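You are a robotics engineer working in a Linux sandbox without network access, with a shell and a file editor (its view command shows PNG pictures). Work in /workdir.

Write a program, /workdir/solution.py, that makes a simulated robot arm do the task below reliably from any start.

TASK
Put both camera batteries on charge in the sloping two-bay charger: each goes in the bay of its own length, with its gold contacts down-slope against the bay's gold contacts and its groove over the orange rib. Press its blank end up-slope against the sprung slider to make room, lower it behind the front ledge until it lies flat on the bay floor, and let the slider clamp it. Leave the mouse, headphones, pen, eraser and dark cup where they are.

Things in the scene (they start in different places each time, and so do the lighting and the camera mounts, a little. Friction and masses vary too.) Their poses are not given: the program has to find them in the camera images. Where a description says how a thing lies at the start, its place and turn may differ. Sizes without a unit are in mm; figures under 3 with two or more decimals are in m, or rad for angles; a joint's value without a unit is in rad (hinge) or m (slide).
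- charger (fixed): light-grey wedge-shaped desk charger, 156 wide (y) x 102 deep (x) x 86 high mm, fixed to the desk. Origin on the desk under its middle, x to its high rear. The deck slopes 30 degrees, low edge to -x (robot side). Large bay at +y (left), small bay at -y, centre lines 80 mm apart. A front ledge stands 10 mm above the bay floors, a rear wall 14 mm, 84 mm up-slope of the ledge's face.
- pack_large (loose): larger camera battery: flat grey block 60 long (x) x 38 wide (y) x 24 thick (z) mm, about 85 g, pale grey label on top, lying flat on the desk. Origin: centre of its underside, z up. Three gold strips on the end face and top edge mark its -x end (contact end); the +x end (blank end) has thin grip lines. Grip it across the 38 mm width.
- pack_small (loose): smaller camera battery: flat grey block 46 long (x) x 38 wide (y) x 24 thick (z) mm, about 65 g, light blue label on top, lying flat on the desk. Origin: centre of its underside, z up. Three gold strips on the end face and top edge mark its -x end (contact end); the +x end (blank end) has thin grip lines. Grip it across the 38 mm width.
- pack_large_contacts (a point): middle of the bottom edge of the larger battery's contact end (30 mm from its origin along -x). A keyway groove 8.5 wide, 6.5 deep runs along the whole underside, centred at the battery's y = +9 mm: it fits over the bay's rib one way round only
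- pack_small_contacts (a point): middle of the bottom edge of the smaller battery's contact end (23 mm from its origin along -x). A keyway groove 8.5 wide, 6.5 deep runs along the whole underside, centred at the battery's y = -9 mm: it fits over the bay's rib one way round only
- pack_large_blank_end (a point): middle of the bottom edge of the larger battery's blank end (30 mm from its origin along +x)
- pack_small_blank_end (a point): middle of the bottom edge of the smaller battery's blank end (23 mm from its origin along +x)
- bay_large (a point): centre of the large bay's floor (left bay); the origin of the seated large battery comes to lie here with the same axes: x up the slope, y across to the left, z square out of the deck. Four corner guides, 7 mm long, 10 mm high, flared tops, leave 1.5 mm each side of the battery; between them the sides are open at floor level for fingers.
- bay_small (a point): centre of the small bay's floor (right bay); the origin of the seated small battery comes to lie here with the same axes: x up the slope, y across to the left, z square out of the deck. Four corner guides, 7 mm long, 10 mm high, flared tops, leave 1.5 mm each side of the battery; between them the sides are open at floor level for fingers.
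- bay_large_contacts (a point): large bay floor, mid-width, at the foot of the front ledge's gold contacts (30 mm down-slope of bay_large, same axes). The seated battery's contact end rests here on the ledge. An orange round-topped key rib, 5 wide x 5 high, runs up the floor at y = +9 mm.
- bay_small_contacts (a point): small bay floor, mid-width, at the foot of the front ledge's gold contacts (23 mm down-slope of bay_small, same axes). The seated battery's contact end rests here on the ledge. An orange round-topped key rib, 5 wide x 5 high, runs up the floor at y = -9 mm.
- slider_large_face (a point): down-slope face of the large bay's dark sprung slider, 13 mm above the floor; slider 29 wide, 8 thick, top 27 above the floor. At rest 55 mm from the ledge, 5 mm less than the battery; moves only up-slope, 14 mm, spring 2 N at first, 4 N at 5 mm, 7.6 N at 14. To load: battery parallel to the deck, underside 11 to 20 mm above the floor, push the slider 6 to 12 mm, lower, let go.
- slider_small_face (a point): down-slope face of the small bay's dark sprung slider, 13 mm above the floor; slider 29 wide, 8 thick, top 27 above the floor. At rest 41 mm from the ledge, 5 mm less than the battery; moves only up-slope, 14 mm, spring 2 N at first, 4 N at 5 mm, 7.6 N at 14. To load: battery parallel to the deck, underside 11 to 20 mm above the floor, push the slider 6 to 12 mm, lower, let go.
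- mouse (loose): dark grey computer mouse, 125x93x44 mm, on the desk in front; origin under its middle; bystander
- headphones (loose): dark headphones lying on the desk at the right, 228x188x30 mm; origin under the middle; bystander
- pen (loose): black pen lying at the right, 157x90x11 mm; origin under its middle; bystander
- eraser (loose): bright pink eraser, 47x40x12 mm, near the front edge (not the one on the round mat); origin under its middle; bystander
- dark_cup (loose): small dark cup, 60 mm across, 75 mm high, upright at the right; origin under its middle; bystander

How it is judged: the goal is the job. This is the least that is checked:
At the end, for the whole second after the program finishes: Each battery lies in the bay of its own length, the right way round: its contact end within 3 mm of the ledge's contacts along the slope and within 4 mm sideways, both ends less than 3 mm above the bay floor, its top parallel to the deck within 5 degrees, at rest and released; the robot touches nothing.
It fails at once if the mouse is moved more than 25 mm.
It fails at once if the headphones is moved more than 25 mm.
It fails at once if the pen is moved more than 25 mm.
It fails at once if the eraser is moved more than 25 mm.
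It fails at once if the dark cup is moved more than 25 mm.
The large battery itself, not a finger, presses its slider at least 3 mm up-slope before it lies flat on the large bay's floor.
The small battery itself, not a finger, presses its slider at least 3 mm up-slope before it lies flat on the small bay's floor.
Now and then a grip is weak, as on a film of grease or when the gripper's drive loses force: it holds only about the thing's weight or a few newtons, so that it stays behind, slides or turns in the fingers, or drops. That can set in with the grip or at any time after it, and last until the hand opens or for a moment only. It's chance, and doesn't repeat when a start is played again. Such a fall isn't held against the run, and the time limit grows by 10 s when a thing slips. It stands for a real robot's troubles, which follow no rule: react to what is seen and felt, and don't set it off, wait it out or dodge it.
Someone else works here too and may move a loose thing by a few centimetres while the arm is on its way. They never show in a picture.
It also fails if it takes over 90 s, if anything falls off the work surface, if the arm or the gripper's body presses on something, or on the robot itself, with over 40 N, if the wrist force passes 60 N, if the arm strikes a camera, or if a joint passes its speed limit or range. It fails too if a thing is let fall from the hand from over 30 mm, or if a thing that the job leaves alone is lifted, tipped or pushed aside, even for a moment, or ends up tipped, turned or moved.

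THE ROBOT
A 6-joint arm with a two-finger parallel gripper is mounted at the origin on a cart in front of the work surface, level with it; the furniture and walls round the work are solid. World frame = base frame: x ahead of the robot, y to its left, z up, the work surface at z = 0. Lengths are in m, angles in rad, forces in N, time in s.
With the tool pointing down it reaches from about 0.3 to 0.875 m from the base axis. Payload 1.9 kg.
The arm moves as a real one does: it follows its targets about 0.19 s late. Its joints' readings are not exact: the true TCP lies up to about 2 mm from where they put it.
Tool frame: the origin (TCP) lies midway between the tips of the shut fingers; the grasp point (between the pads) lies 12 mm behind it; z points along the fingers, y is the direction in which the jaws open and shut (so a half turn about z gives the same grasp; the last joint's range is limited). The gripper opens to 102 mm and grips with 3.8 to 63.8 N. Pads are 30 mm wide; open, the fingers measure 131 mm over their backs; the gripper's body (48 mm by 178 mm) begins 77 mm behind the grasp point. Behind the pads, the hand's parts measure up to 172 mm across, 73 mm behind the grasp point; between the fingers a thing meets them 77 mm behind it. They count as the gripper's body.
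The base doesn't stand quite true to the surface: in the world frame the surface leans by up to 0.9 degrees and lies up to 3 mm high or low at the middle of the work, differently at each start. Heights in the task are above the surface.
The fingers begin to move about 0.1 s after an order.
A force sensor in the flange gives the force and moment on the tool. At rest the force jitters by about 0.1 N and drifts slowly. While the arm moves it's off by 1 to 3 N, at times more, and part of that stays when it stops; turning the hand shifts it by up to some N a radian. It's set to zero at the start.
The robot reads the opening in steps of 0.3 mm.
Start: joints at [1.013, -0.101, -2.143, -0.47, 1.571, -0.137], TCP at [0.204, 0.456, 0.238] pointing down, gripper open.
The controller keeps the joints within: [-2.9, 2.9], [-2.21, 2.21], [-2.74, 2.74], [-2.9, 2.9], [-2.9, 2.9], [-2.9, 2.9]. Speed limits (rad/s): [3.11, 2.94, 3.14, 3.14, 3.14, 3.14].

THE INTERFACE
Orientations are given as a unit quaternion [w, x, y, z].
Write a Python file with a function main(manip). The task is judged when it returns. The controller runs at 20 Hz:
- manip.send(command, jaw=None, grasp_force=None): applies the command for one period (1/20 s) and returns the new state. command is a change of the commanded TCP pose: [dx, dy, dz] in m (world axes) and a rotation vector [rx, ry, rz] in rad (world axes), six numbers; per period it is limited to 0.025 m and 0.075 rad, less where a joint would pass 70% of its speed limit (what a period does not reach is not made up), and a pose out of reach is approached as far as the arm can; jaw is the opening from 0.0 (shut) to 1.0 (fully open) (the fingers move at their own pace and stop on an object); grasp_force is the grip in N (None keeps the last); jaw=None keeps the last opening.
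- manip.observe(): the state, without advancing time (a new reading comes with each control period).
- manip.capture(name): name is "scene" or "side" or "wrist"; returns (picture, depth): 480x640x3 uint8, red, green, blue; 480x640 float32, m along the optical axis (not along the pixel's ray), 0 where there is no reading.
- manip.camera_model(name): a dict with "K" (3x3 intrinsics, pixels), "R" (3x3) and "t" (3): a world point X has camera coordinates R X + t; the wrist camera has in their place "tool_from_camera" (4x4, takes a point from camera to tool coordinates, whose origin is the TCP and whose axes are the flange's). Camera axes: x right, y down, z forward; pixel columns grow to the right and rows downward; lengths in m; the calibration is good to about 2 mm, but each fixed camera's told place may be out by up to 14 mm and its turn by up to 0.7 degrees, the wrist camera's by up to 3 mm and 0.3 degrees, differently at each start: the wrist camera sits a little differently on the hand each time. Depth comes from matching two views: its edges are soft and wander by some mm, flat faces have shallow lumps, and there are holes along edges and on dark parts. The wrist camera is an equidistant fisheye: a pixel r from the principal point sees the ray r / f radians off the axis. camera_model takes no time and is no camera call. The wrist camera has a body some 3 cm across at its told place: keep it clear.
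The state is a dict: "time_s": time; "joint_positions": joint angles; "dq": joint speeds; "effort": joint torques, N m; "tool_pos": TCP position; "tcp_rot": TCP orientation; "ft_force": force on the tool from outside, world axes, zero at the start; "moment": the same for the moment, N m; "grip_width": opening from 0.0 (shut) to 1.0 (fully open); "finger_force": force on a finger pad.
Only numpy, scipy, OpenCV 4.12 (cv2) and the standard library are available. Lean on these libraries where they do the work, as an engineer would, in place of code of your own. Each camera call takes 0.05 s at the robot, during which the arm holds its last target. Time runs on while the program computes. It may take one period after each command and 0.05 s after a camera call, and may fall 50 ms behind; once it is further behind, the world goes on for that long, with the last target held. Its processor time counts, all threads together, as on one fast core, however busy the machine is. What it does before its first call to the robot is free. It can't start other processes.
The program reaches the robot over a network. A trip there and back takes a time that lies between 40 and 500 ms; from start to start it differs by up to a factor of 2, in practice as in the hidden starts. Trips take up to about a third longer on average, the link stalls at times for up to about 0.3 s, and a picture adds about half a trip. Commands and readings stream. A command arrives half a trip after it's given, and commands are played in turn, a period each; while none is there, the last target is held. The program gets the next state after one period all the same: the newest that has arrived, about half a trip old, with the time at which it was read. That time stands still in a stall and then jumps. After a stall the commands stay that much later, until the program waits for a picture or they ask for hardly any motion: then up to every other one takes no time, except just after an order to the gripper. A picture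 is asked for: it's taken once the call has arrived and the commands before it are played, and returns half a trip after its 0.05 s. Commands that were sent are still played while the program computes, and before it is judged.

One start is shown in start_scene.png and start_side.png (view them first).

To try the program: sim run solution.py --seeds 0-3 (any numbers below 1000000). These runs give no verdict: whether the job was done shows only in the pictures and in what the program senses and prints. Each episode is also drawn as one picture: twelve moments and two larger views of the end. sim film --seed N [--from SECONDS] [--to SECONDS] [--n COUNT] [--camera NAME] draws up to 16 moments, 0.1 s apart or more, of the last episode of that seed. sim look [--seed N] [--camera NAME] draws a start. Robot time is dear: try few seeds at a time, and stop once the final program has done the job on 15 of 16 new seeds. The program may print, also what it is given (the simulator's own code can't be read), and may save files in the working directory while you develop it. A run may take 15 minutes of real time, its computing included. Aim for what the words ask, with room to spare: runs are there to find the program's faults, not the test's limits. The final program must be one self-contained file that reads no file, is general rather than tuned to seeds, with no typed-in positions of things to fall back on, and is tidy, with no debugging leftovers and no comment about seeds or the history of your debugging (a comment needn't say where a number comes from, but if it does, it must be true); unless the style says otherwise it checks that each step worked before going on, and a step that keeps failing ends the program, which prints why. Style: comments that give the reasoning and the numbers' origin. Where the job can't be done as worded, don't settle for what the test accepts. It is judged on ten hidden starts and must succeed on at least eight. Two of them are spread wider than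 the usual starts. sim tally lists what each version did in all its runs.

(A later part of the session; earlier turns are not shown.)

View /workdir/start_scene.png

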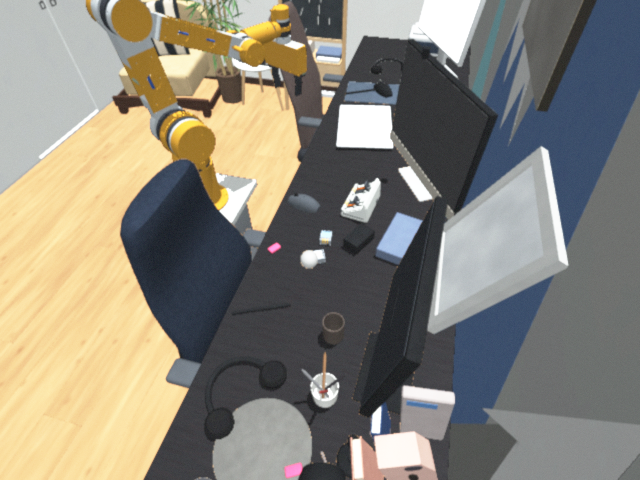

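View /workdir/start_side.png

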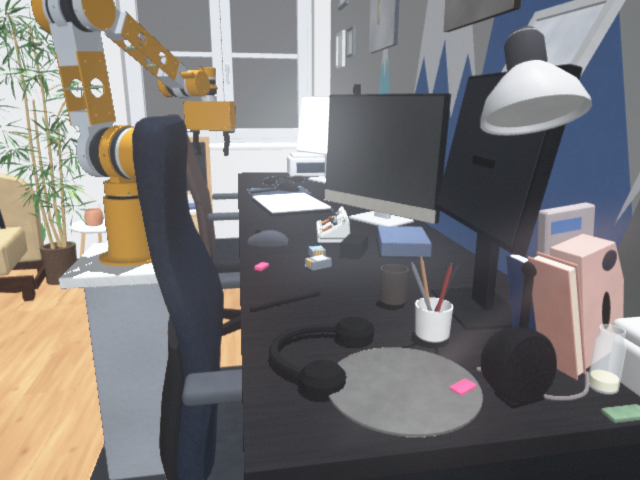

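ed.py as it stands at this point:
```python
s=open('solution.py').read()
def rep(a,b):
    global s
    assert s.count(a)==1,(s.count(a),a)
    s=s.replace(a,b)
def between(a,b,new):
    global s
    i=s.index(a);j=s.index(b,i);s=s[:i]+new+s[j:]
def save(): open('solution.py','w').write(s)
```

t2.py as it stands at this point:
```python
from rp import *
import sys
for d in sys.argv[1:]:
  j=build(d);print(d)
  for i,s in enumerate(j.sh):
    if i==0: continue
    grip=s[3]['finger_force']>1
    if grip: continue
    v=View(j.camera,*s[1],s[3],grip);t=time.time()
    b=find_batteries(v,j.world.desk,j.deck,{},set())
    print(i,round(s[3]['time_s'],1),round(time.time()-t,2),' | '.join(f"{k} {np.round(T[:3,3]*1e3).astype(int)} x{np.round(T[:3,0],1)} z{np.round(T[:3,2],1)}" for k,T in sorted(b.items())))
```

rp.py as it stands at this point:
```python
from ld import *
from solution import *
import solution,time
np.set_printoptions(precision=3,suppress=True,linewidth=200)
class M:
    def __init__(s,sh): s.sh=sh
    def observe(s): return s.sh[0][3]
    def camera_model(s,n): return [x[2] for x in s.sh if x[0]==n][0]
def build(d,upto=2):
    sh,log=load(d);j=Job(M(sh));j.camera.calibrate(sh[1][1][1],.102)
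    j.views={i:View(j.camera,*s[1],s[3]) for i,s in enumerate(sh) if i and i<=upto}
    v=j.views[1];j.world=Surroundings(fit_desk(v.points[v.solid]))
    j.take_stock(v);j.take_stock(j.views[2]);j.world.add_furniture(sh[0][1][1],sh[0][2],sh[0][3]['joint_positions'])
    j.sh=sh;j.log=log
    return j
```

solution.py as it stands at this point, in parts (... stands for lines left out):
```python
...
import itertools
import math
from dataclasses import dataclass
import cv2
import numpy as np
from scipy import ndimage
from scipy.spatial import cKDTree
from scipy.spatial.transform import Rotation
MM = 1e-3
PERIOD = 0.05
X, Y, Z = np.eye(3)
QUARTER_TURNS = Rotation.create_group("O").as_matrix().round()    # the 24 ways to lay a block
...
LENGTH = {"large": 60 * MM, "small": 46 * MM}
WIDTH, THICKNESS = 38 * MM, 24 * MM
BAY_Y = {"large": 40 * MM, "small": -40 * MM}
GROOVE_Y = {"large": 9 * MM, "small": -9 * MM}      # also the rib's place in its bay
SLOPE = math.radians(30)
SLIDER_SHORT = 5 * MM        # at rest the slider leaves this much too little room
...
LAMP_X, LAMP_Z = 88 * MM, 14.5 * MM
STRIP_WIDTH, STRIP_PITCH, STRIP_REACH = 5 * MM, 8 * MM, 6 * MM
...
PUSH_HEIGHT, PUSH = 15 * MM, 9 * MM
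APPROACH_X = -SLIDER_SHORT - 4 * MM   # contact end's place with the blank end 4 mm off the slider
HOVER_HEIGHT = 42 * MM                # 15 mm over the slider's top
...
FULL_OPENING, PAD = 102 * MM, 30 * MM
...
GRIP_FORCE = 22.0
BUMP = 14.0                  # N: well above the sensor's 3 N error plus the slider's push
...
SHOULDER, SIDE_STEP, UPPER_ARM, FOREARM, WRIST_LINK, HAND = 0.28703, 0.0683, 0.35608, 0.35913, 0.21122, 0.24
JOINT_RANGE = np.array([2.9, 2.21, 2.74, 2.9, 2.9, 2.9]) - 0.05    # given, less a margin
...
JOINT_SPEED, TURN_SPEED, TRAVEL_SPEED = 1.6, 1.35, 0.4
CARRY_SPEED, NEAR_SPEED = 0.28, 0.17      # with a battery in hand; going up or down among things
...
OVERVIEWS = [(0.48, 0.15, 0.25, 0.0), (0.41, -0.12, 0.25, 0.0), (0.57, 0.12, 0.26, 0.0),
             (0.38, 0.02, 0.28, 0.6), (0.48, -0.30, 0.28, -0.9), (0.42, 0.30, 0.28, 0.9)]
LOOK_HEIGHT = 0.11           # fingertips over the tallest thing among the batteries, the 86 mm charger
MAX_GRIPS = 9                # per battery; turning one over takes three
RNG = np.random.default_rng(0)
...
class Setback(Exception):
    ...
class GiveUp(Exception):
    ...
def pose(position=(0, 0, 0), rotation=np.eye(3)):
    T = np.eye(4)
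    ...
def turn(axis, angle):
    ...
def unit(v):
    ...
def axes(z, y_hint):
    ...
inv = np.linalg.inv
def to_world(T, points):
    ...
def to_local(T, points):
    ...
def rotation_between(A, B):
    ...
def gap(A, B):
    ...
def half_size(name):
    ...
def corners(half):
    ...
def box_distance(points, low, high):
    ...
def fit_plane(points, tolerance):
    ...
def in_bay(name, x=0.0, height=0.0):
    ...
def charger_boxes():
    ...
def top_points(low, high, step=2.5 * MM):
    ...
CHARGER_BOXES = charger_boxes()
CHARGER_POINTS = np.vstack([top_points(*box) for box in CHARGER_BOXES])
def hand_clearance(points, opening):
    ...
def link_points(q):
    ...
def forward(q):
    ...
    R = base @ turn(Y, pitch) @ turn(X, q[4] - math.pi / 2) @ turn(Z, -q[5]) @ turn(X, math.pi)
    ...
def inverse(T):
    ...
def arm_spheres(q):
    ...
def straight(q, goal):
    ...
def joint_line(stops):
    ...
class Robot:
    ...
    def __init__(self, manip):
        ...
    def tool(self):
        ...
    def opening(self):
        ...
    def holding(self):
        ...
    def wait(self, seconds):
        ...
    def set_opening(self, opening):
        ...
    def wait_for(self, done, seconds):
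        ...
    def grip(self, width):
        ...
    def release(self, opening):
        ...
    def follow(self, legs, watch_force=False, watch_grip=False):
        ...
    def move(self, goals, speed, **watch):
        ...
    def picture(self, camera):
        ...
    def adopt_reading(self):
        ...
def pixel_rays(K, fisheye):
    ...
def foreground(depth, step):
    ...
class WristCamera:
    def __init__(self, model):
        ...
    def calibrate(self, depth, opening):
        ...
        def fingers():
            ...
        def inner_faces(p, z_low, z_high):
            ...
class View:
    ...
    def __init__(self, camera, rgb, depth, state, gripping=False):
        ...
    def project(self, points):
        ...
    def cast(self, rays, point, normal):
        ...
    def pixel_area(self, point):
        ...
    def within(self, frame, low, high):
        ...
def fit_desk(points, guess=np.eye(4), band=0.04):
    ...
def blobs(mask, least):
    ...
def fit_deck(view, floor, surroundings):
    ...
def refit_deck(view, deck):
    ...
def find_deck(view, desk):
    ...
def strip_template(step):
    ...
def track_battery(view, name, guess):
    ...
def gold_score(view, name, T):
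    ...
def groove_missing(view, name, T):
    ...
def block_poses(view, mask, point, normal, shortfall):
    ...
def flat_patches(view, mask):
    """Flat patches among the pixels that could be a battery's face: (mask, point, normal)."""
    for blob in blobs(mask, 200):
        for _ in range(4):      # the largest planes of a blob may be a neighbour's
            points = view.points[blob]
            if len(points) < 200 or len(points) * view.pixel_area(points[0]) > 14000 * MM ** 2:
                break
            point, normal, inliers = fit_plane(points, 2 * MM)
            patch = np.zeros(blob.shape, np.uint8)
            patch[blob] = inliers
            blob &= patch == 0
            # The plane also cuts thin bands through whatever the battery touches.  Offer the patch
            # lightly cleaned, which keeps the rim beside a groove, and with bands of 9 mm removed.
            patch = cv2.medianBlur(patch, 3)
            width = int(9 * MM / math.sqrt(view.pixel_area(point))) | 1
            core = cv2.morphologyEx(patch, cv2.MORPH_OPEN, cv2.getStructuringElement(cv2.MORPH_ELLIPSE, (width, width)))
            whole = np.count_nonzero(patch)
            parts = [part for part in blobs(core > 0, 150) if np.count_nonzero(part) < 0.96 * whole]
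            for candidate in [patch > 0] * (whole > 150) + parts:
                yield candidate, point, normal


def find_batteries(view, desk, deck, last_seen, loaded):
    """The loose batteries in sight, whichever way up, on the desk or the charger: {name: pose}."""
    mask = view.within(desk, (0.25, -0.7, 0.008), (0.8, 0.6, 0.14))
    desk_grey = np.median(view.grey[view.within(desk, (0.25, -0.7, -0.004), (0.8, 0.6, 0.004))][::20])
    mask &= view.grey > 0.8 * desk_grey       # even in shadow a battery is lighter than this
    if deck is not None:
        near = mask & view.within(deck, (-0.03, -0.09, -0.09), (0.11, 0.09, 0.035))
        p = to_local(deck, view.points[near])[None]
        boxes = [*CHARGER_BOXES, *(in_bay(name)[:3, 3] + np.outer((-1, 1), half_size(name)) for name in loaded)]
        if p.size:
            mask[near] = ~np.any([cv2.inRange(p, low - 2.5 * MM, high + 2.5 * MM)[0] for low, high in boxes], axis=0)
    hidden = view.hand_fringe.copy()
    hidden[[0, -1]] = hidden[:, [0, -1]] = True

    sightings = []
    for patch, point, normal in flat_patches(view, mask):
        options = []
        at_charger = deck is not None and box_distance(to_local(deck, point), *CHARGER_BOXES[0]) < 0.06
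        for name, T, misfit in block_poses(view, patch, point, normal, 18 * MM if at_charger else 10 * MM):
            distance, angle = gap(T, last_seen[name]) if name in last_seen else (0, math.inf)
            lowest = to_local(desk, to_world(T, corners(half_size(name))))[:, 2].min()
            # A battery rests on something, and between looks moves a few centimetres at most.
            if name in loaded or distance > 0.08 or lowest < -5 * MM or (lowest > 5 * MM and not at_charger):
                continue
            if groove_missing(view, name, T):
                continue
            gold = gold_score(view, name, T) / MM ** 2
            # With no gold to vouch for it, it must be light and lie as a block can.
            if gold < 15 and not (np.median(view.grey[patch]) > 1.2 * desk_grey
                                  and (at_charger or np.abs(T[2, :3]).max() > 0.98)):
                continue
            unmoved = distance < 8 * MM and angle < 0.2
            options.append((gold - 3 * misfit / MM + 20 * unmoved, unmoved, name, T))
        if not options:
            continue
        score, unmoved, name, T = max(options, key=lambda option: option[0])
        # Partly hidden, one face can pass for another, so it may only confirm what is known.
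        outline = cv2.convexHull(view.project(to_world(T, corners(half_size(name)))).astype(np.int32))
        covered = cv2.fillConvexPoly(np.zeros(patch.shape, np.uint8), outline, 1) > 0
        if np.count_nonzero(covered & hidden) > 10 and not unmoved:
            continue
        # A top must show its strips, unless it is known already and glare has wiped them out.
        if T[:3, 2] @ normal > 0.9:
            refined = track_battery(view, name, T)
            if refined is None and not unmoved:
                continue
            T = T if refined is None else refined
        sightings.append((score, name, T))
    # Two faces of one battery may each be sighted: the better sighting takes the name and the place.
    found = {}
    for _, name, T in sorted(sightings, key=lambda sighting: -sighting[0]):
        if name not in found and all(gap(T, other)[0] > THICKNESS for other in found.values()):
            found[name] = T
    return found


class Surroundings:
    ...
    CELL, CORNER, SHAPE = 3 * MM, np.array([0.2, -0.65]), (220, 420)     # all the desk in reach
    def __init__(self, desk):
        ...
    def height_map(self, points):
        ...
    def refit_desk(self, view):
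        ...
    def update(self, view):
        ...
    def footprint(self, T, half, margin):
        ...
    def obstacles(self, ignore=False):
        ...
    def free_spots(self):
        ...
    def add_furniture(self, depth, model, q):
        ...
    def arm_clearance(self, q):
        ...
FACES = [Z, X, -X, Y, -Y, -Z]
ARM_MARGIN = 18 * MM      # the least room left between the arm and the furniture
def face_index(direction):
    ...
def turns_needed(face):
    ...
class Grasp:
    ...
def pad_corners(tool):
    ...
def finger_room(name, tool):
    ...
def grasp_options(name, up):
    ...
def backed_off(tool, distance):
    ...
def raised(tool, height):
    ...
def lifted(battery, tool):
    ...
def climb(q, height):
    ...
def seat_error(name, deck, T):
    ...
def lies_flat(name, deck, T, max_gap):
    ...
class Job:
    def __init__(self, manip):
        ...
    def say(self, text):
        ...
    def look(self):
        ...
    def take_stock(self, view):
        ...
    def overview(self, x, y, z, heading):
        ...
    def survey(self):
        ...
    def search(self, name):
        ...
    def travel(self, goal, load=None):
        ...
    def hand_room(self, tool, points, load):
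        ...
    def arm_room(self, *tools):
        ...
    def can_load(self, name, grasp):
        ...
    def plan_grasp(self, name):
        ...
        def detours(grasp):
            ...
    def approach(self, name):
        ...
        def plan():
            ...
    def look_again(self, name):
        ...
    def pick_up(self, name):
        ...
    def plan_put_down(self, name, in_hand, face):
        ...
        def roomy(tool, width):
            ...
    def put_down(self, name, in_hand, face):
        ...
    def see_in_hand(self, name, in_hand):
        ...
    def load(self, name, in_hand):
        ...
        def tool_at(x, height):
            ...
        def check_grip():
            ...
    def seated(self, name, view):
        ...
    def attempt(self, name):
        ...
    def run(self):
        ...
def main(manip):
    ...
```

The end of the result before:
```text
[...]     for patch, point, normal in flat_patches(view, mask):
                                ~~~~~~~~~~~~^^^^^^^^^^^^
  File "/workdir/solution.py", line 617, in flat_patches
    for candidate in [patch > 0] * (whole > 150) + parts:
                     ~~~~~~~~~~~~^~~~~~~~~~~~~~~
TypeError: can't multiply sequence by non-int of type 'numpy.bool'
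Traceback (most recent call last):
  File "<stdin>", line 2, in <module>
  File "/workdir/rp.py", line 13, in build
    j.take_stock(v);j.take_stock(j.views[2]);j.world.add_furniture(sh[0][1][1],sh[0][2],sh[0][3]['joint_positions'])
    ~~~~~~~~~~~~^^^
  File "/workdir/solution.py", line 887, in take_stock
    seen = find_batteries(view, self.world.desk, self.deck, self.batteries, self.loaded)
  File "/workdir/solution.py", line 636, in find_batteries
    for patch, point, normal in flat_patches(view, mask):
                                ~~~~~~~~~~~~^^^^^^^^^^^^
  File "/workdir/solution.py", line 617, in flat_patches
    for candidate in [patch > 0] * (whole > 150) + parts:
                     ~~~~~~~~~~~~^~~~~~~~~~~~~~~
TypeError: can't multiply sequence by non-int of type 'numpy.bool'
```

```bash
cd /workdir; python3 - <<'E'
from ed import *
rep('''            parts = [part for part in blobs(core > 0, 150) if np.count_nonzero(part) < 0.96 * whole]
            for candidate in [patch > 0] * (whole > 150) + parts:
                yield candidate, point, normal
''','''            if whole > 150:
                yield patch > 0, point, normal
            for part in blobs(core > 0, 150):
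                if np.count_nonzero(part) < 0.96 * whole:
                    yield part, point, normal
''')
save()
E
python3 t2.py d/r_278396_2468 | tail -24 | cut -c1-150
python3 - <<'E'
from rp import *
import glob
j=build('d/r_278396_2468');j.loaded={'large'};j.batteries={'large':j.deck@in_bay('large')}
for i in (19,20,23,28):
    s=j.sh[i];print(list(j.take_stock(View(j.camera,*s[1],s[3]))));t=time.time();c,g,o,d=j.plan_grasp('small');print(c,g and g.tool[:3,2:].T.ravel(),o,d,time.time()-t)
for d in sorted(glob.glob('d/r_2[67]*')):
  j=build(d);o={};ts=[]
  for i,s in enumerate(j.sh):
    if i==0 or s[3]['finger_force']>1: continue
    v=View(j.camera,*s[1],s[3]);j.world.refit_desk(v);t=time.time()
    for k,T in find_batteries(v,j.world.desk,j.deck,{},set()).items():
      key=next((q for q in o if q[0]==k[0] and np.linalg.norm(np.array(q[1:3])-T[:2,3]*1e3)<9 and q[3]==face_index(T[2,:3])),(k[0],*[int(x) for x in T[:2,3]*1e3],face_index(T[2,:3])))
      o[key]=o.get(key,0)+1
    ts.append(time.time()-t)
  print(d,round(max(ts),2),' '.join(f'{k[0]}{k[1]},{k[2]}f{k[3]}x{n}' for k,n in o.items()))
E
```

```text
20 52.4 0.13 large [485 180  50] x[0.9 0.1 0.5] z[-0.5 -0.   0.9] | small [332 112   9] x[-0.8 -0.7  0. ] z[0. 0. 1.]
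21 54.1 0.13 large [485 179  50] x[0.9 0.1 0.5] z[-0.5 -0.   0.9]
22 55.9 0.13 large [485 179  49] x[0.9 0.1 0.5] z[-0.5 -0.   0.9] | small [332 113   9] x[-0.8 -0.6  0. ] z[0. 0. 1.]
23 57.4 0.28 large [484 180  50] x[0.9 0.1 0.5] z[-0.5 -0.   0.9] | small [332 113   9] x[-0.8 -0.6  0. ] z[-0.  0.  1.]
24 59.4 0.16 large [487 180  49] x[0.9 0.1 0.5] z[-0.5  0.   0.9]
25 61.2 0.11 small [332 112  10] x[-0.8 -0.6  0. ] z[0. 0. 1.]
26 62.6 0.13 large [485 180  50] x[0.9 0.1 0.5] z[-0.5 -0.   0.9]
27 64.0 0.19 large [484 181  50] x[0.9 0.1 0.5] z[-0.5 -0.1  0.9] | small [330 114   9] x[-0.8 -0.6  0. ] z[0. 0. 1.]
28 66.0 0.39 large [486 181  50] x[0.9 0.1 0.5] z[-0.5 -0.1  0.9] | small [333 114  10] x[-0.8 -0.6  0. ] z[0. 0. 1.]
29 66.3 0.42 large [486 181  50] x[0.9 0.1 0.5] z[-0.5 -0.1  0.9] | small [333 114  10] x[-0.8 -0.6  0. ] z[0. 0. 1.]
30 68.3 0.16 small [479 180  46] x[0.9 0.1 0.5] z[-0.5 -0.   0.9]
31 70.1 0.16 large [485 180  50] x[0.9 0.1 0.5] z[-0.5 -0.   0.9] | small [332 112   9] x[-0.8 -0.6  0. ] z[0. 0. 1.]
32 71.4 0.17 large [484 181  50] x[0.8 0.1 0.5] z[-0.5 -0.   0.9] | small [332 114   9] x[-0.8 -0.6  0. ] z[-0.  0.  1.]
33 72.9 0.12 large [485 179  49] x[0.9 0.1 0.5] z[-0.5 -0.   0.9] | small [332 113   9] x[-0.8 -0.6  0. ] z[0. 0. 1.]
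34 74.5 0.16 small [334 111   8] x[-0.7 -0.7  0. ] z[0. 0. 1.]
35 76.1 0.09 small [479 178  45] x[0.9 0.1 0.5] z[-0.5 -0.1  0.9]
36 77.8 0.2 large [483 180  49] x[0.9 0.1 0.5] z[-0.5 -0.1  0.9] | small [329 113   9] x[-0.8 -0.6  0. ] z[0. 0. 1.]
37 80.0 0.42 large [486 181  50] x[0.9 0.1 0.5] z[-0.5 -0.1  0.9] | small [333 113  10] x[-0.8 -0.7  0. ] z[0. 0. 1.]
38 82.1 0.11 large [485 180  50] x[0.9 0.1 0.5] z[-0.5 -0.1  0.9] | small [333 112   9] x[-0.7 -0.7  0. ] z[0. 0. 1.]
39 83.8 0.13 large [485 180  50] x[0.9 0.1 0.5] z[-0.5 -0.   0.9]
40 85.2 0.16 large [485 180  50] x[0.9 0.1 0.5] z[-0.5 -0.   0.9] | small [331 115   9] x[-0.8 -0.5  0. ] z[0. 0. 1.]
41 86.6 0.12 small [333 113   9] x[-0.8 -0.6  0. ] z[ 0. -0.  1.]
42 88.2 0.14 
43 89.8 0.09 small [479 178  45] x[0.8 0.  0.5] z[-0.5 -0.1  0.8]
['small']
16.00228108566317 [ 0.    -0.342 -0.94  -0.    -0.015 -0.001] 0.062 False 0.38096165657043457
['small']
16.00228108566317 [ 0.    -0.342 -0.94  -0.    -0.015 -0.001] 0.062 False 0.3686678409576416
['small']
16.00228108566317 [ 0.    -0.342 -0.94  -0.    -0.015 -0.001] 0.062 False 0.34709668159484863
['small']
16.00228108566317 [ 0.    -0.342 -0.94  -0.    -0.015 -0.001] 0.062 False 0.3779723644256592
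d/r_265492_2030 0.21 s447,-162f0x7 l486,-283f0x2 l466,-309f0x4 s570,81f0x6 s459,321f1x3 l558,375f0x2 s395,358f0x2 s542,297f0x2
d/r_265493_2027 0.56 s486,-20f0x4 l575,-332f0x4 s552,103f0x6 s477,203f1x3 l612,-238f0x5 l570,264f0x2 s416,143f1x2 s396,212f0x2 s551,186f0x2
d/r_265493_2029 0.27 l459,7f0x4 s440,-214f0x12 l512,134f4x1 l513,133f3x2 l585,92f4x1 l583,97f3x3 l560,23f3x6 s408,213f0x3 s501,234f0x1
d/r_274093_2293 0.21 l546,-281f0x2 s545,-26f0x4 l564,-278f0x2 l566,367f0x1 s550,289f0x2
d/r_274096_2292 0.4 s452,-78f0x4 l449,-265f0x6 s504,72f0x3 l516,151f0x2
d/r_274097_2291 0.25 l459,-113f0x4 s550,-322f0x4 l579,269f0x1 s568,190f0x2
d/r_274099_2294 0.25 s398,-180f0x6 l485,-178f0x4 l633,219f0x1 s608,143f0x2
d/r_276104_2406 0.45 l444,-260f0x5 s428,-32f0x4 s387,164f0x2 s360,139f4x5 l483,179f0x6 s370,216f4x3
d/r_276115_2405 0.19 s463,-74f0x5 l549,-255f0x7 s715,409f3x1 l386,370f0x3 s723,397f4x1 l412,363f0x4 l587,357f0x1 s577,278f0x2
d/r_278396_2468 0.48 l444,-260f0x5 s428,-32f0x4 s366,126f0x1 l337,192f0x3 l484,179f0x19 s333,113f0x21 s478,177f0x2
```

```bash
cd /workdir; python3 - <<'E'
from ed import *
rep("options.append((gold - 3 * misfit / MM + 20 * unmoved, unmoved, name, T))","options.append((gold - 3 * misfit / MM + 20 * unmoved, vouched, unmoved, name, T))")
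rep('''            # With no gold to vouch for it, it must be light and lie as a block can.
            if gold < 15 and not (np.median(view.grey[patch]) > 1.2 * desk_grey
                                  and (at_charger or np.abs(T[2, :3]).max() > 0.98)):
''','''            vouched = gold > 15       # mm2, of the 90 that the strips cover on the top
            # With no gold to vouch for it, it must be light and lie as a block can...
            if not vouched and not (np.median(view.grey[patch]) > 1.2 * desk_grey
                                    and (at_charger or np.abs(T[2, :3]).max() > 0.98)):
''')
rep('''        score, unmoved, name, T = max(options, key=lambda option: option[0])
''','''        score, vouched, unmoved, name, T = max(options, key=lambda option: option[0])
        # ...and stand by itself, rather than be a piece of something larger.
        if not (vouched or unmoved):
            own, around = (np.count_nonzero(mask & view.within(T, -half_size(name) - margin, half_size(name) + margin))
                           for margin in (4 * MM, 20 * MM))
            if own < 0.8 * around:
                continue
''')
save()
E
cat > t5.py <<'E'
from rp import *
import glob
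for d in ['d/r_276115_2405','d/r_276104_2406','d/r_265493_2029','d/r_265493_2027','d/r_265492_2030']:
  j=build(d);o={};ts=[]
  for i,s in enumerate(j.sh):
    if i==0 or s[3]['finger_force']>1: continue
    v=View(j.camera,*s[1],s[3]);j.world.refit_desk(v);t=time.time()
    for k,T in find_batteries(v,j.world.desk,j.deck,{},set()).items():
      key=next((q for q in o if q[0]==k[0] and np.linalg.norm(np.array(q[1:3])-T[:2,3]*1e3)<9 and q[3]==face_index(T[2,:3])),(k[0],*[int(x) for x in T[:2,3]*1e3],face_index(T[2,:3])))
      o[key]=o.get(key,0)+1
    ts.append(time.time()-t)
  print(d,round(max(ts),2),' '.join(f'{k[0]}{k[1]},{k[2]}f{k[3]}x{n}' for k,n in o.items()))
E
python3 t5.py; sed -n '1,/^class Job/p' solution.py
```

```text
d/r_276115_2405 0.21 s463,-74f0x5 l549,-255f0x7 l386,370f0x3 s420,360f5x1 l412,363f0x4 l587,357f0x1 s577,278f0x2
d/r_276104_2406 0.6 l444,-260f0x5 s428,-32f0x4 s387,164f0x2 s360,139f4x5 l483,179f0x6 s370,216f4x3
d/r_265493_2029 0.32 l459,7f0x4 s440,-214f0x12 l512,134f4x1 l513,133f3x2 l585,92f4x1 l583,97f3x3 l560,23f3x6 s408,213f0x3 s501,234f0x1
d/r_265493_2027 0.59 s486,-20f0x4 l575,-332f0x4 s552,103f0x6 s477,203f1x3 l612,-238f0x5 l570,264f0x2 s416,143f1x2 s396,212f0x2 s551,186f0x2
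d/r_265492_2030 0.31 s447,-162f0x7 l486,-283f0x2 l466,-309f0x4 s570,81f0x6 s459,321f1x3 l558,375f0x2 s395,358f0x2 s542,297f0x2
"""Put two camera batteries into the sloping two-bay charger.

The bays leave 1.5 mm each side, less than the errors of the camera mount and the
joints.  So the wrist camera measures the held battery and the charger in the same
picture, where those errors cancel, and looks again after each step of the loading.
A battery that slips, is moved, or cannot be gripped the right way round is found
again, laid down on a free patch of desk if need be, and gripped afresh.

Poses are 4x4 matrices; lengths are in m, angles in rad.  A battery's frame is at the
centre of its block.  The deck frame is at the foot of the ledge's face, midway between
the bays: x up the slope, y to the left, z out of the deck.  "Given" marks numbers from
the task's description, "measured" those read off camera pictures or joint readings.
"""
import itertools
import math
from dataclasses import dataclass

import cv2
import numpy as np
from scipy import ndimage
from scipy.spatial import cKDTree
from scipy.spatial.transform import Rotation

MM = 1e-3
PERIOD = 0.05
X, Y, Z = np.eye(3)
QUARTER_TURNS = Rotation.create_group("O").as_matrix().round()    # the 24 ways to lay a block

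# Batteries and charger, given.
LENGTH = {"large": 60 * MM, "small": 46 * MM}
WIDTH, THICKNESS = 38 * MM, 24 * MM
BAY_Y = {"large": 40 * MM, "small": -40 * MM}
GROOVE_Y = {"large": 9 * MM, "small": -9 * MM}      # also the rib's place in its bay
SLOPE = math.radians(30)
SLIDER_SHORT = 5 * MM        # at rest the slider leaves this much too little room
# Measured: an orange lamp on the rear wall marks each bay's centre line, and three gold
# strips, 5 mm wide and 8 mm apart, reach 6 mm on to a battery's top.
LAMP_X, LAMP_Z = 88 * MM, 14.5 * MM
STRIP_WIDTH, STRIP_PITCH, STRIP_REACH = 5 * MM, 8 * MM, 6 * MM

# Loading: the middle of the given windows (11 to 20 mm up, 6 to 12 mm of push).
PUSH_HEIGHT, PUSH = 15 * MM, 9 * MM
APPROACH_X = -SLIDER_SHORT - 4 * MM   # contact end's place with the blank end 4 mm off the slider
HOVER_HEIGHT = 42 * MM                # 15 mm over the slider's top

# Hand, given.
FULL_OPENING, PAD = 102 * MM, 30 * MM
# Ample against the slider's 6 N, yet a jammed battery slides in the pads before the
# wrist comes near its 60 N limit.
GRIP_FORCE = 22.0
BUMP = 14.0                  # N: well above the sensor's 3 N error plus the slider's push

# Arm, fitted to joint and TCP readings.
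SHOULDER, SIDE_STEP, UPPER_ARM, FOREARM, WRIST_LINK, HAND = 0.28703, 0.0683, 0.35608, 0.35913, 0.21122, 0.24
JOINT_RANGE = np.array([2.9, 2.21, 2.74, 2.9, 2.9, 2.9]) - 0.05    # given, less a margin
# Below the controller's caps (2.06 rad/s a joint, 1.5 rad/s and 0.5 m/s at the tool),
# as whatever it clips from a command is lost.
JOINT_SPEED, TURN_SPEED, TRAVEL_SPEED = 1.6, 1.35, 0.4
CARRY_SPEED, NEAR_SPEED = 0.28, 0.17      # with a battery in hand; going up or down among things

# TCP x, y, z and heading for overviews.  They tile the desk in reach; the first two
# usually show everything, the rest look further out and behind the fingers.
OVERVIEWS = [(0.48, 0.15, 0.25, 0.0), (0.41, -0.12, 0.25, 0.0), (0.57, 0.12, 0.26, 0.0),
             (0.38, 0.02, 0.28, 0.6), (0.48, -0.30, 0.28, -0.9), (0.42, 0.30, 0.28, 0.9)]
LOOK_HEIGHT = 0.11           # fingertips over the tallest thing among the batteries, the 86 mm charger
MAX_GRIPS = 9                # per battery; turning one over takes three

RNG = np.random.default_rng(0)
cv2.setNumThreads(1)         # all threads' time is charged, so more only add overhead


class Setback(Exception):
    """A step did not work; look again and retry."""


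class GiveUp(Exception):
    """The job cannot go on."""


# ------------------------------------------------------------------ geometry

def pose(position=(0, 0, 0), rotation=np.eye(3)):
    T = np.eye(4)
    T[:3, :3], T[:3, 3] = rotation, position
    return T


def turn(axis, angle):
    return cv2.Rodrigues(axis * float(angle))[0]


def unit(v):
    return v / np.linalg.norm(v)


def axes(z, y_hint):
    """The rotation with this z axis whose y axis is nearest to the hint."""
    x = unit(np.cross(y_hint, z))
    return np.column_stack([x, np.cross(z, x), z])


inv = np.linalg.inv


def to_world(T, points):
    return points @ T[:3, :3].T + T[:3, 3]


def to_local(T, points):
    return (points - T[:3, 3]) @ T[:3, :3]


def rotation_between(A, B):
    """World rotation vector that takes pose A's axes to pose B's."""
    return Rotation.from_matrix(B[:3, :3] @ A[:3, :3].T).as_rotvec()


def gap(A, B):
    """Distance and angle between two poses."""
    return np.linalg.norm(A[:3, 3] - B[:3, 3]), np.linalg.norm(rotation_between(A, B))


def half_size(name):
    return np.array([LENGTH[name], WIDTH, THICKNESS]) / 2


def corners(half):
    return np.array(list(itertools.product((-1, 1), repeat=3))) * half


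def box_distance(points, low, high):
    """Signed distance from points to an axis-aligned box."""
    d = np.maximum(np.asarray(low) - points, points - np.asarray(high))
    return np.linalg.norm(np.maximum(d, 0), axis=-1) + np.minimum(d.max(axis=-1), 0)


def fit_plane(points, tolerance):
    """The dominant plane (RANSAC, then least squares): a point, the upward normal, the inliers."""
    sample = points[RNG.integers(len(points), size=600)].astype(float)
    a, b, c = sample[:360].reshape(3, -1, 3)
    normals = np.cross(b - a, c - a)
    size = np.linalg.norm(normals, axis=1)
    normals /= size[:, None] + 1e-15
    votes = (np.abs(sample @ normals.T - (a * normals).sum(1)) < tolerance).sum(0) * (size > 1e-9)
    centre, normal = a[votes.argmax()], normals[votes.argmax()]
    for _ in range(3):
        inliers = np.abs((points - centre) @ normal) < tolerance
        centre = points[inliers].mean(0, dtype=float)
        normal = np.linalg.eigh(np.cov(points[inliers].T))[1][:, 0]
    return centre, normal * math.copysign(1, normal[2]), inliers


def in_bay(name, x=0.0, height=0.0):
    """Deck-frame pose of a battery in line with its bay, contact end at x, underside at height."""
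    return pose((x + LENGTH[name] / 2, BAY_Y[name], height + THICKNESS / 2))


def charger_boxes():
    """The charger's parts in the deck frame as (low, high) corners.

    Given, but for the thickness of ledge, wall and guides and the spring housings (measured).
    """
    boxes = [((-8, -78, -60), (92, 78, 0)), ((-8, -78, 0), (0, 78, 10)), ((84, -78, 0), (92, 78, 14))]
    for name in LENGTH:
        end, y, rib = LENGTH[name] / MM, BAY_Y[name] / MM, (BAY_Y[name] + GROOVE_Y[name]) / MM
        boxes += [((end - 5, y - 14.5, 0), (end + 8, y + 14.5, 27)), ((end + 3, y - 21, 0), (84, y + 21, 15)),
                  ((0, rib - 2.5, 0), (end, rib + 2.5, 5))]
        boxes += [((x, y + side, 0), (x + 7, y + side + 5, 10)) for x in (0, end - 7) for side in (-25.5, 20.5)]
    return np.array(boxes) * MM


def top_points(low, high, step=2.5 * MM):
    xs, ys = (np.linspace(low[i], high[i], 2 + int((high[i] - low[i]) / step)) for i in (0, 1))
    return np.array(list(itertools.product(xs, ys, [high[2]])))


CHARGER_BOXES = charger_boxes()
CHARGER_POINTS = np.vstack([top_points(*box) for box in CHARGER_BOXES])


def hand_clearance(points, opening):
    """Least distance from tool-frame points to the hand and to what it sweeps coming in along z."""
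    p = np.column_stack([points[:, 0], np.abs(points[:, 1]), points[:, 2]])
    inner, far = opening / 2, -1.0
    parts = [((-PAD / 2, inner, far), (PAD / 2, inner + 0.015, 0)),      # fingertip, given
             ((-PAD / 2, inner, far), (PAD / 2, inner + 0.019, -0.035)),  # its bowed shank, measured
             ((-0.024, -1, far), (0.024, 0.089, -0.080)),                # body, given
             ((0.065, -1, far), (0.105, 0.04, -0.150))]                  # camera, at its told place
    return min(box_distance(p, *part).min(initial=1.0) for part in parts)


# ---------------------------------------------------------------- kinematics

def link_points(q):
    """Elbow, joint 4 and wrist centre in the turning frame of joint 1, and the wrist's pitch."""
    pitch = q[1] - q[2] + q[3] - math.pi / 2
    elbow = np.array([UPPER_ARM * math.sin(q[1]), 0, SHOULDER + UPPER_ARM * math.cos(q[1])])
    joint4 = elbow + FOREARM * np.array([math.sin(q[1] - q[2]), 0, math.cos(q[1] - q[2])])
    wrist = joint4 + [WRIST_LINK * math.cos(pitch), SIDE_STEP, -WRIST_LINK * math.sin(pitch)]
    return elbow, joint4, wrist, pitch


def forward(q):
    *_, wrist, pitch = link_points(q)
    base = turn(Z, q[0])
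    R = base @ turn(Y, pitch) @ turn(X, q[4] - math.pi / 2) @ turn(Z, -q[5]) @ turn(X, math.pi)
    return pose(base @ wrist + HAND * R[:, 2], R)


def inverse(T):
    """Elbow-up joint angles for a tool pose, or None where the arm cannot safely go."""
    wrist = T[:3, 3] - HAND * T[:3, 2]
    radius = math.hypot(*wrist[:2])
    if radius < 0.2:
        return None
    q1 = math.atan2(wrist[1], wrist[0]) - math.asin(SIDE_STEP / radius)
    pitch, roll, spin = Rotation.from_matrix(turn(Z, -q1) @ T[:3, :3] @ turn(X, math.pi)).as_euler("YXZ")
    out = math.sqrt(radius ** 2 - SIDE_STEP ** 2) - WRIST_LINK * math.cos(pitch)
    up = wrist[2] - SHOULDER + WRIST_LINK * math.sin(pitch)
    cosine = (out ** 2 + up ** 2 - UPPER_ARM ** 2 - FOREARM ** 2) / (2 * UPPER_ARM * FOREARM)
    # Joint 4's housing (radius 44 mm) must stay 20 mm off the column (70 mm; both measured)
    # and 20 mm over the 44 mm mouse at the desk's front.
    if abs(cosine) > 0.99 or out < 0.134 or SHOULDER + up < 0.108:
        return None
    bend = math.acos(cosine)
    q2 = math.atan2(out, up) - math.atan2(FOREARM * math.sin(bend), UPPER_ARM + FOREARM * cosine)
    q = np.array([q1, q2, -bend, pitch + math.pi / 2 - q2 - bend, roll + math.pi / 2, -spin])
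    return q if (np.abs(q) < JOINT_RANGE).all() else None


def arm_spheres(q):
    """Centres and radii of spheres that cover the arm from the elbow on (sizes measured)."""
    elbow, joint4, wrist, _ = link_points(q)
    ring = np.linspace(0, 2 * math.pi, 10, endpoint=False)
    # Joint 4's housing sticks out 68 mm to the right, and is what comes nearest to furniture.
    cap = joint4 + np.column_stack([0.034 * np.cos(ring), np.full(10, -0.058), 0.034 * np.sin(ring)])
    links = np.vstack([np.linspace(elbow, joint4, 8), np.linspace(joint4 + SIDE_STEP * Y, wrist, 5)])
    hand = np.array([(0, -0.06, -0.125), (0, 0.06, -0.125), (0, 0, -0.18), (0.07, 0.02, -0.17)])
    centres = np.vstack([np.vstack([cap, links]) @ turn(Z, q[0]).T, to_world(forward(q), hand)])
    return centres, np.r_[np.full(len(cap), 0.010), np.full(len(links) + len(hand), 0.045)]


def straight(q, goal):
    """Joint angles along the straight tool path from q to a pose, or None if it leaves the range."""
    start = forward(q)
    rotation = rotation_between(start, goal)
    steps = 1 + int(max(gap(start, goal) / np.array([0.015, 0.1])))
    path = [inverse(pose(start[:3, 3] * (1 - u) + goal[:3, 3] * u, turn(rotation, u) @ start[:3, :3]))
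            for u in np.arange(1, steps + 1) / steps]
    return None if any(step is None for step in path) else path


def joint_line(stops):
    """Joint angles through the stops, in steps that move the hand some 25 mm at most."""
    return [q for a, b in zip(stops, stops[1:])
            for q in np.linspace(a, b, 2 + int(max(np.abs(b - a) / [0.05, 0.05, 0.05, 0.1, 0.1, 0.25])))[1:]]


# --------------------------------------------------------------------- robot

class Robot:
    """Streams smooth joint paths as the pose changes the controller takes."""

    def __init__(self, manip):
        self.manip = manip
        self.state = manip.observe()
        self.q = np.array(self.state["joint_positions"])     # where the commands so far end
        self.gripping = False

    @property
    def tool(self):
        return forward(self.q)

    @property
    def opening(self):
        return self.state["grip_width"] * FULL_OPENING

    def holding(self):
        """Something is between the closed fingers, however it has turned."""
        return self.gripping and self.opening > THICKNESS / 2

    def wait(self, seconds):
        for _ in range(round(seconds / PERIOD)):
            self.state = self.manip.send(np.zeros(6))

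    def set_opening(self, opening):
        self.gripping = opening == 0
        self.state = self.manip.send(np.zeros(6), jaw=min(opening / FULL_OPENING, 1.0), grasp_force=GRIP_FORCE)

    def wait_for(self, done, seconds):
        for _ in range(round(seconds / PERIOD)):
            if done():
                return True
            self.wait(PERIOD)
        return False

    def grip(self, width):
        self.set_opening(0)
        self.wait_for(lambda: self.opening < width + 1.5 * MM, 2.0)
        self.wait(0.2)      # for the force to build up
        if abs(self.opening - width) > 2.5 * MM:
            raise Setback(f"the fingers closed to {self.opening / MM:.0f} mm, not {width / MM:.0f}")

    def release(self, opening):
        self.set_opening(opening)
        if not self.wait_for(lambda: self.opening > opening - 3 * MM, 4.0):
            raise GiveUp("the fingers do not open")

    def follow(self, legs, watch_force=False, watch_grip=False):
        """Play legs of (joint path, tool speed), stopping at a bump or a lost grip if asked."""
        path, times = [self.q], [0.0]
        for leg, speed in legs:
            for q in leg:
                distance, angle = gap(forward(path[-1]), forward(q))
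                times.append(times[-1] + max(distance / speed, angle / TURN_SPEED,
                                             np.abs(q - path[-1]).max() / JOINT_SPEED, 1e-6))
                path.append(q)
        # A moving average over 5 periods eases the start and the stop and rounds the corners.
        ticks = np.arange(-1, math.ceil(times[-1] / PERIOD) + 3) * PERIOD
        samples = np.column_stack([np.interp(ticks, times, joint) for joint in np.transpose(path)])
        force_before = np.array(self.state["ft_force"])
        for q in ndimage.uniform_filter1d(samples, 5, axis=0, mode="nearest"):
            here, there = self.tool, forward(q)
            self.state = self.manip.send(np.r_[there[:3, 3] - here[:3, 3], rotation_between(here, there)])
            self.q = q
            if watch_grip and not self.holding():
                raise Setback("the battery left the fingers")
            if watch_force and np.linalg.norm(self.state["ft_force"] - force_before) > BUMP:
< truncated lines 334-595 >
...es)))
    for name, R in itertools.product(LENGTH, QUARTER_TURNS):
        extent = np.abs(R) @ half_size(name)
        # The outline may be short where the slider or a finger hides an edge, but not long.
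        excess = np.array(size) - 2 * extent[:2]
        if excess.max() < 4 * MM and excess.min() > -shortfall:
            yield name, face @ pose((0, 0, -extent[2]), R), np.abs(excess).sum()


def flat_patches(view, mask):
    """Flat patches among the pixels that could be a battery's face: (mask, point, normal)."""
    for blob in blobs(mask, 200):
        for _ in range(4):      # the largest planes of a blob may be a neighbour's
            points = view.points[blob]
            if len(points) < 200 or len(points) * view.pixel_area(points[0]) > 14000 * MM ** 2:
                break
            point, normal, inliers = fit_plane(points, 2 * MM)
            patch = np.zeros(blob.shape, np.uint8)
            patch[blob] = inliers
            blob &= patch == 0
            # The plane also cuts thin bands through whatever the battery touches.  Offer the patch
            # lightly cleaned, which keeps the rim beside a groove, and with bands of 9 mm removed.
            patch = cv2.medianBlur(patch, 3)
            width = int(9 * MM / math.sqrt(view.pixel_area(point))) | 1
            core = cv2.morphologyEx(patch, cv2.MORPH_OPEN, cv2.getStructuringElement(cv2.MORPH_ELLIPSE, (width, width)))
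            whole = np.count_nonzero(patch)
            if whole > 150:
                yield patch > 0, point, normal
            for part in blobs(core > 0, 150):
                if np.count_nonzero(part) < 0.96 * whole:
                    yield part, point, normal


def find_batteries(view, desk, deck, last_seen, loaded):
    """The loose batteries in sight, whichever way up, on the desk or the charger: {name: pose}."""
    mask = view.within(desk, (0.25, -0.7, 0.008), (0.8, 0.6, 0.14))
    desk_grey = np.median(view.grey[view.within(desk, (0.25, -0.7, -0.004), (0.8, 0.6, 0.004))][::20])
    mask &= view.grey > 0.8 * desk_grey       # even in shadow a battery is lighter than this
    if deck is not None:
        near = mask & view.within(deck, (-0.03, -0.09, -0.09), (0.11, 0.09, 0.035))
        p = to_local(deck, view.points[near])[None]
        boxes = [*CHARGER_BOXES, *(in_bay(name)[:3, 3] + np.outer((-1, 1), half_size(name)) for name in loaded)]
        if p.size:
            mask[near] = ~np.any([cv2.inRange(p, low - 2.5 * MM, high + 2.5 * MM)[0] for low, high in boxes], axis=0)
    hidden = view.hand_fringe.copy()
    hidden[[0, -1]] = hidden[:, [0, -1]] = True

    sightings = []
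    for patch, point, normal in flat_patches(view, mask):
        options = []
        at_charger = deck is not None and box_distance(to_local(deck, point), *CHARGER_BOXES[0]) < 0.06
        for name, T, misfit in block_poses(view, patch, point, normal, 18 * MM if at_charger else 10 * MM):
            distance, angle = gap(T, last_seen[name]) if name in last_seen else (0, math.inf)
            lowest = to_local(desk, to_world(T, corners(half_size(name))))[:, 2].min()
            # A battery rests on something, and between looks moves a few centimetres at most.
            if name in loaded or distance > 0.08 or lowest < -5 * MM or (lowest > 5 * MM and not at_charger):
                continue
            if groove_missing(view, name, T):
                continue
            gold = gold_score(view, name, T) / MM ** 2
            vouched = gold > 15       # mm2, of the 90 that the strips cover on the top
            # With no gold to vouch for it, it must be light and lie as a block can...
            if not vouched and not (np.median(view.grey[patch]) > 1.2 * desk_grey
                                    and (at_charger or np.abs(T[2, :3]).max() > 0.98)):
                continue
            unmoved = distance < 8 * MM and angle < 0.2
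            options.append((gold - 3 * misfit / MM + 20 * unmoved, vouched, unmoved, name, T))
        if not options:
            continue
        score, vouched, unmoved, name, T = max(options, key=lambda option: option[0])
        # ...and stand by itself, rather than be a piece of something larger.
        if not (vouched or unmoved):
            own, around = (np.count_nonzero(mask & view.within(T, -half_size(name) - margin, half_size(name) + margin))
                           for margin in (4 * MM, 20 * MM))
            if own < 0.8 * around:
                continue
        # Partly hidden, one face can pass for another, so it may only confirm what is known.
        outline = cv2.convexHull(view.project(to_world(T, corners(half_size(name)))).astype(np.int32))
        covered = cv2.fillConvexPoly(np.zeros(patch.shape, np.uint8), outline, 1) > 0
        if np.count_nonzero(covered & hidden) > 10 and not unmoved:
            continue
        # A top must show its strips, unless it is known already and glare has wiped them out.
        if T[:3, 2] @ normal > 0.9:
            refined = track_battery(view, name, T)
            if refined is None and not unmoved:
                continue
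            T = T if refined is None else refined
        sightings.append((score, name, T))
    # Two faces of one battery may each be sighted: the better sighting takes the name and the place.
    found = {}
    for _, name, T in sorted(sightings, key=lambda sighting: -sighting[0]):
        if name not in found and all(gap(T, other)[0] > THICKNESS for other in found.values()):
            found[name] = T
    return found


class Surroundings:
    """What the hand must miss (a height map of the desk) and what the arm must (the furniture)."""

    CELL, CORNER, SHAPE = 3 * MM, np.array([0.2, -0.65]), (220, 420)     # all the desk in reach

    def __init__(self, desk):
        self.desk = desk
        self.heights = np.full(self.SHAPE, np.nan, np.float32)
        self.places = self.CORNER + (np.dstack(np.indices(self.SHAPE)) + 0.5) * self.CELL
        self.furniture = None

    def height_map(self, points):
        cells = np.floor((points[:, :2] - self.CORNER) / self.CELL).astype(int)
        keep = ((cells >= 0) & (cells < self.SHAPE)).all(1) & (points[:, 2] > -0.02)
        heights = np.full(self.SHAPE, -np.inf, np.float32)
        np.maximum.at(heights, tuple(cells[keep].T), points[keep, 2].astype(np.float32))
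        return np.where(np.isfinite(heights), heights, np.nan)

    def refit_desk(self, view):
        self.desk = fit_desk(view.points[view.solid], self.desk, 0.015)

    def update(self, view):
        self.refit_desk(view)
        # Lone readings, and those smeared off the hand's edges, would stand as phantom posts.
        company = cv2.boxFilter(view.solid.astype(np.uint8), -1, (3, 3), normalize=False) >= 4
        new = self.height_map(to_local(self.desk, view.points[view.solid & company & ~view.hand_fringe]))
        self.heights = np.where(np.isnan(new), self.heights, new)

    def footprint(self, T, half, margin):
        """Cells under a block."""
        outline = to_local(self.desk, to_world(T, corners(half + margin)))[:, :2]
        cells = np.rint((outline - self.CORNER) / self.CELL - 0.5).astype(np.int32)[:, ::-1]
        return cv2.fillConvexPoly(np.zeros(self.SHAPE, np.uint8), cv2.convexHull(cells.copy()), 1) > 0

    def obstacles(self, ignore=False):
        """World points on everything that stands on the desk, with its sides filled in."""
        cells = (self.heights > 5 * MM) & ~np.asarray(ignore)
        tops = np.column_stack([self.places[cells], self.heights[cells]])
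        sides = [tops[tops[:, 2] > drop + 5 * MM][::2] - drop * Z for drop in (0.015, 0.03, 0.05)]
        return to_world(self.desk, np.vstack([tops] + sides))

    def free_spots(self):
        """Desk-frame places 25 mm apart, each with its distance to the nearest thing.

        Unseen ground, which may be the desk's edge, counts as 25 mm nearer.
        """
        known = cv2.morphologyEx((~np.isnan(self.heights)).astype(np.uint8), cv2.MORPH_CLOSE, np.ones((7, 7), np.uint8))
        room = np.minimum(ndimage.distance_transform_edt(~(self.heights > 5 * MM)) * self.CELL,
                          ndimage.distance_transform_edt(known) * self.CELL - 0.025)
        return self.places[::8, ::8].reshape(-1, 2), room[::8, ::8].ravel()

    def add_furniture(self, depth, model, q):
        """Take the tall things from the scene camera, with the arm at q left out.

        That camera's told pose can be 30 mm out here, so its cloud is first levelled on
        the desk and slid until the things on the desk match the wrist camera's map.
        """
        p = (pixel_rays(np.array(model["K"]), fisheye=False) * depth[..., None])[foreground(depth, 0.015)]
        p = to_local(pose(model["t"], model["R"]), p)
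        p = p[(np.hypot(p[:, 0], p[:, 1]) < 1.1) & (p[:, 2] > -0.04) & (p[:, 2] < 0.8)]
        p = to_local(fit_desk(p), p)
        maps = [cv2.GaussianBlur(cv2.dilate(np.nan_to_num(h * (h > 0.01) * (h < 0.1)), np.ones((3, 3))), (0, 0), 2)
                for h in (self.height_map(p), self.heights)]
        reach = 11      # cells
        match = cv2.matchTemplate(maps[1], maps[0][reach:-reach, reach:-reach], cv2.TM_CCORR)
        p[:, :2] += (np.array(cv2.minMaxLoc(match)[3][::-1]) - reach) * self.CELL
        p = to_world(self.desk, p[(p[:, 2] > 0.11) & (np.hypot(p[:, 0], p[:, 1]) > 0.19)])
        p = p[cKDTree(arm_spheres(q)[0]).query(p, distance_upper_bound=0.16)[0] > 0.15]
        # Keep one point per 10 mm cube, and none from cubes with only a stray reading.
        cubes = np.rint(p / 0.01).astype(int) + 128
        _, first, count = np.unique(np.ravel_multi_index(cubes.T, (256,) * 3), return_index=True, return_counts=True)
        self.furniture = cKDTree(p[first[count >= 3]])

    def arm_clearance(self, q):
        if self.furniture is None:
            return 1.0
        centres, radii = arm_spheres(q)
        return (self.furniture.query(centres, distance_upper_bound=0.15)[0] - radii).min()


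# -------------------------------------------------------------------- grasps

FACES = [Z, X, -X, Y, -Y, -Z]
ARM_MARGIN = 18 * MM      # the least room left between the arm and the furniture


def face_index(direction):
    return int(np.argmax(np.array(FACES) @ direction))


def turns_needed(face):
    """Quarter turns that bring a battery lying with this face up on to its underside."""
    return round(1 - face[2])


@dataclass
class Grasp:
    tool: np.ndarray      # the tool's pose in the battery's frame
    width: float
    back_off: float       # how far back along the fingers their tips are 10 mm clear of the battery
    cost: float
    fits_bay: bool        # the right way round for loading, fingers clear of the guides
    best_face: np.ndarray  # the best face that can be uppermost when it is put down again


def pad_corners(tool):
    return to_world(tool, np.array([(-1, 0, 0), (1, 0, 0), (1, 0, -2), (-1, 0, -2)]) * PAD / 2)


def finger_room(name, tool):
    """Least room between hand and charger with the battery on its bay's floor; tool is in the battery's frame."""
    points = CHARGER_POINTS[np.abs(CHARGER_POINTS[:, 1] - BAY_Y[name]) < 0.045]
    return min(hand_clearance(to_local(in_bay(name, x) @ tool, points), WIDTH) for x in (0, PUSH - SLIDER_SHORT))


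def grasp_options(name, up):
    """Grasps of a battery with this face up, leaning about the jaws' axis, cheapest first."""
    half, options = half_size(name), []
    pad_grid = np.array([(x, 0, z) for x in np.linspace(-14, 14, 15) for z in np.linspace(-29, -1, 15)]) * MM
    for jaw, lean, shift, depth in itertools.product(
            [face for face in FACES if face @ up == 0], np.radians([0, 10, -10, 20, -20, 30, -30, 45, -45]),
            np.array([0, -4, 4, -8, 8, -15, 15]) * MM, np.array([11, 18, 26, 32]) * MM):
        by_the_end = abs(shift) > 10 * MM      # only to get it out of a tight corner
        if by_the_end and abs(lean) > 0.4:
            continue
        along = np.cross(jaw, -up)
        # depth is that of the pads' lowest corner.  At 11 mm it is 3 mm above the guides.
        tips = along * shift + up * (half @ np.abs(up) - depth + PAD / 2 * abs(math.sin(lean)))
        tool = pose(tips, turn(jaw, -lean) @ axes(-up, jaw))
        pad = to_world(tool, pad_grid)
        touching = pad[(np.abs(pad) < half).all(1)]
        faces = [face for face in FACES if face @ tool[:3, 2] < -0.7
                 and (pad_corners(tool) @ face).min() > -half @ np.abs(face) + 4 * MM]
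        if len(touching) < 50 or not any(face @ up > 0.5 for face in faces):      # 4 mm2 a point
            continue
        width = 2 * half @ np.abs(jaw)
        # Joint 6 cannot point the tool's x axis back at the robot, so it must point up-slope.
        # Beyond 30 degrees of lean the camera sees the held battery's strips too obliquely.
        fits_bay = (up[2] > 0.5 and along[0] > 0.5 and abs(lean) < 0.6 and not by_the_end
                    and finger_room(name, tool) > 2.5 * MM)
        lever = abs(touching.mean(0) @ along)
        options.append(Grasp(tool, width, 0.01 - to_local(tool, corners(half))[:, 2].min(),
                             4 * abs(lean) + 0.15 * lever / MM + 40 / len(touching) + 3 * abs(jaw[0]),
                             fits_bay, min(faces, key=turns_needed)))
    return sorted(options, key=lambda grasp: grasp.cost)


def backed_off(tool, distance):
    return tool @ pose((0, 0, -distance))


def raised(tool, height):
    """The pose, lifted to at least this height."""
    return pose(Z * max(height - tool[2, 3], 0)) @ tool


def lifted(battery, tool):
    """The tool pose 30 mm up, square to the battery's top: it may have to come out of a bay."""
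    return pose(0.03 * (battery[:3, 2] if battery[2, 2] > 0.8 else Z)) @ tool


def climb(q, height):
    """The joint path straight up to a height, or None.

    A hand that leans towards the base folds the elbow to its stop as it rises, so it
    may also have to come upright on the way.
    """
    top = raised(forward(q), height)
    upright = pose(top[:3, 3], axes(-Z, top[:3, 1]))
    return straight(q, top) or (straight(q, upright) if top[2, 3] - forward(q)[2, 3] > 0.015 else None)


def seat_error(name, deck, T):
    """Of a battery in its bay: gap at the contacts, offset sideways, the higher end's height, tilt."""
    half, local = half_size(name), inv(deck) @ T
    contact, blank = to_world(local, np.array([(-half[0], 0, -half[2]), (half[0], 0, -half[2])]))
    return contact[0], contact[1] - BAY_Y[name], max(contact[2], blank[2]), math.acos(min(local[2, 2], 1))


def lies_flat(name, deck, T, max_gap):
    """Flat on its bay's floor, by limits tighter than the job's (4 mm, 3 mm, 5 degrees)."""
    along, across, height, tilt = seat_error(name, deck, T)
    return -2 * MM < along < max_gap and abs(across) < 3 * MM and height < 2 * MM and tilt < math.radians(3.5)


# ----------------------------------------------------------------------- job

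class Job:
```

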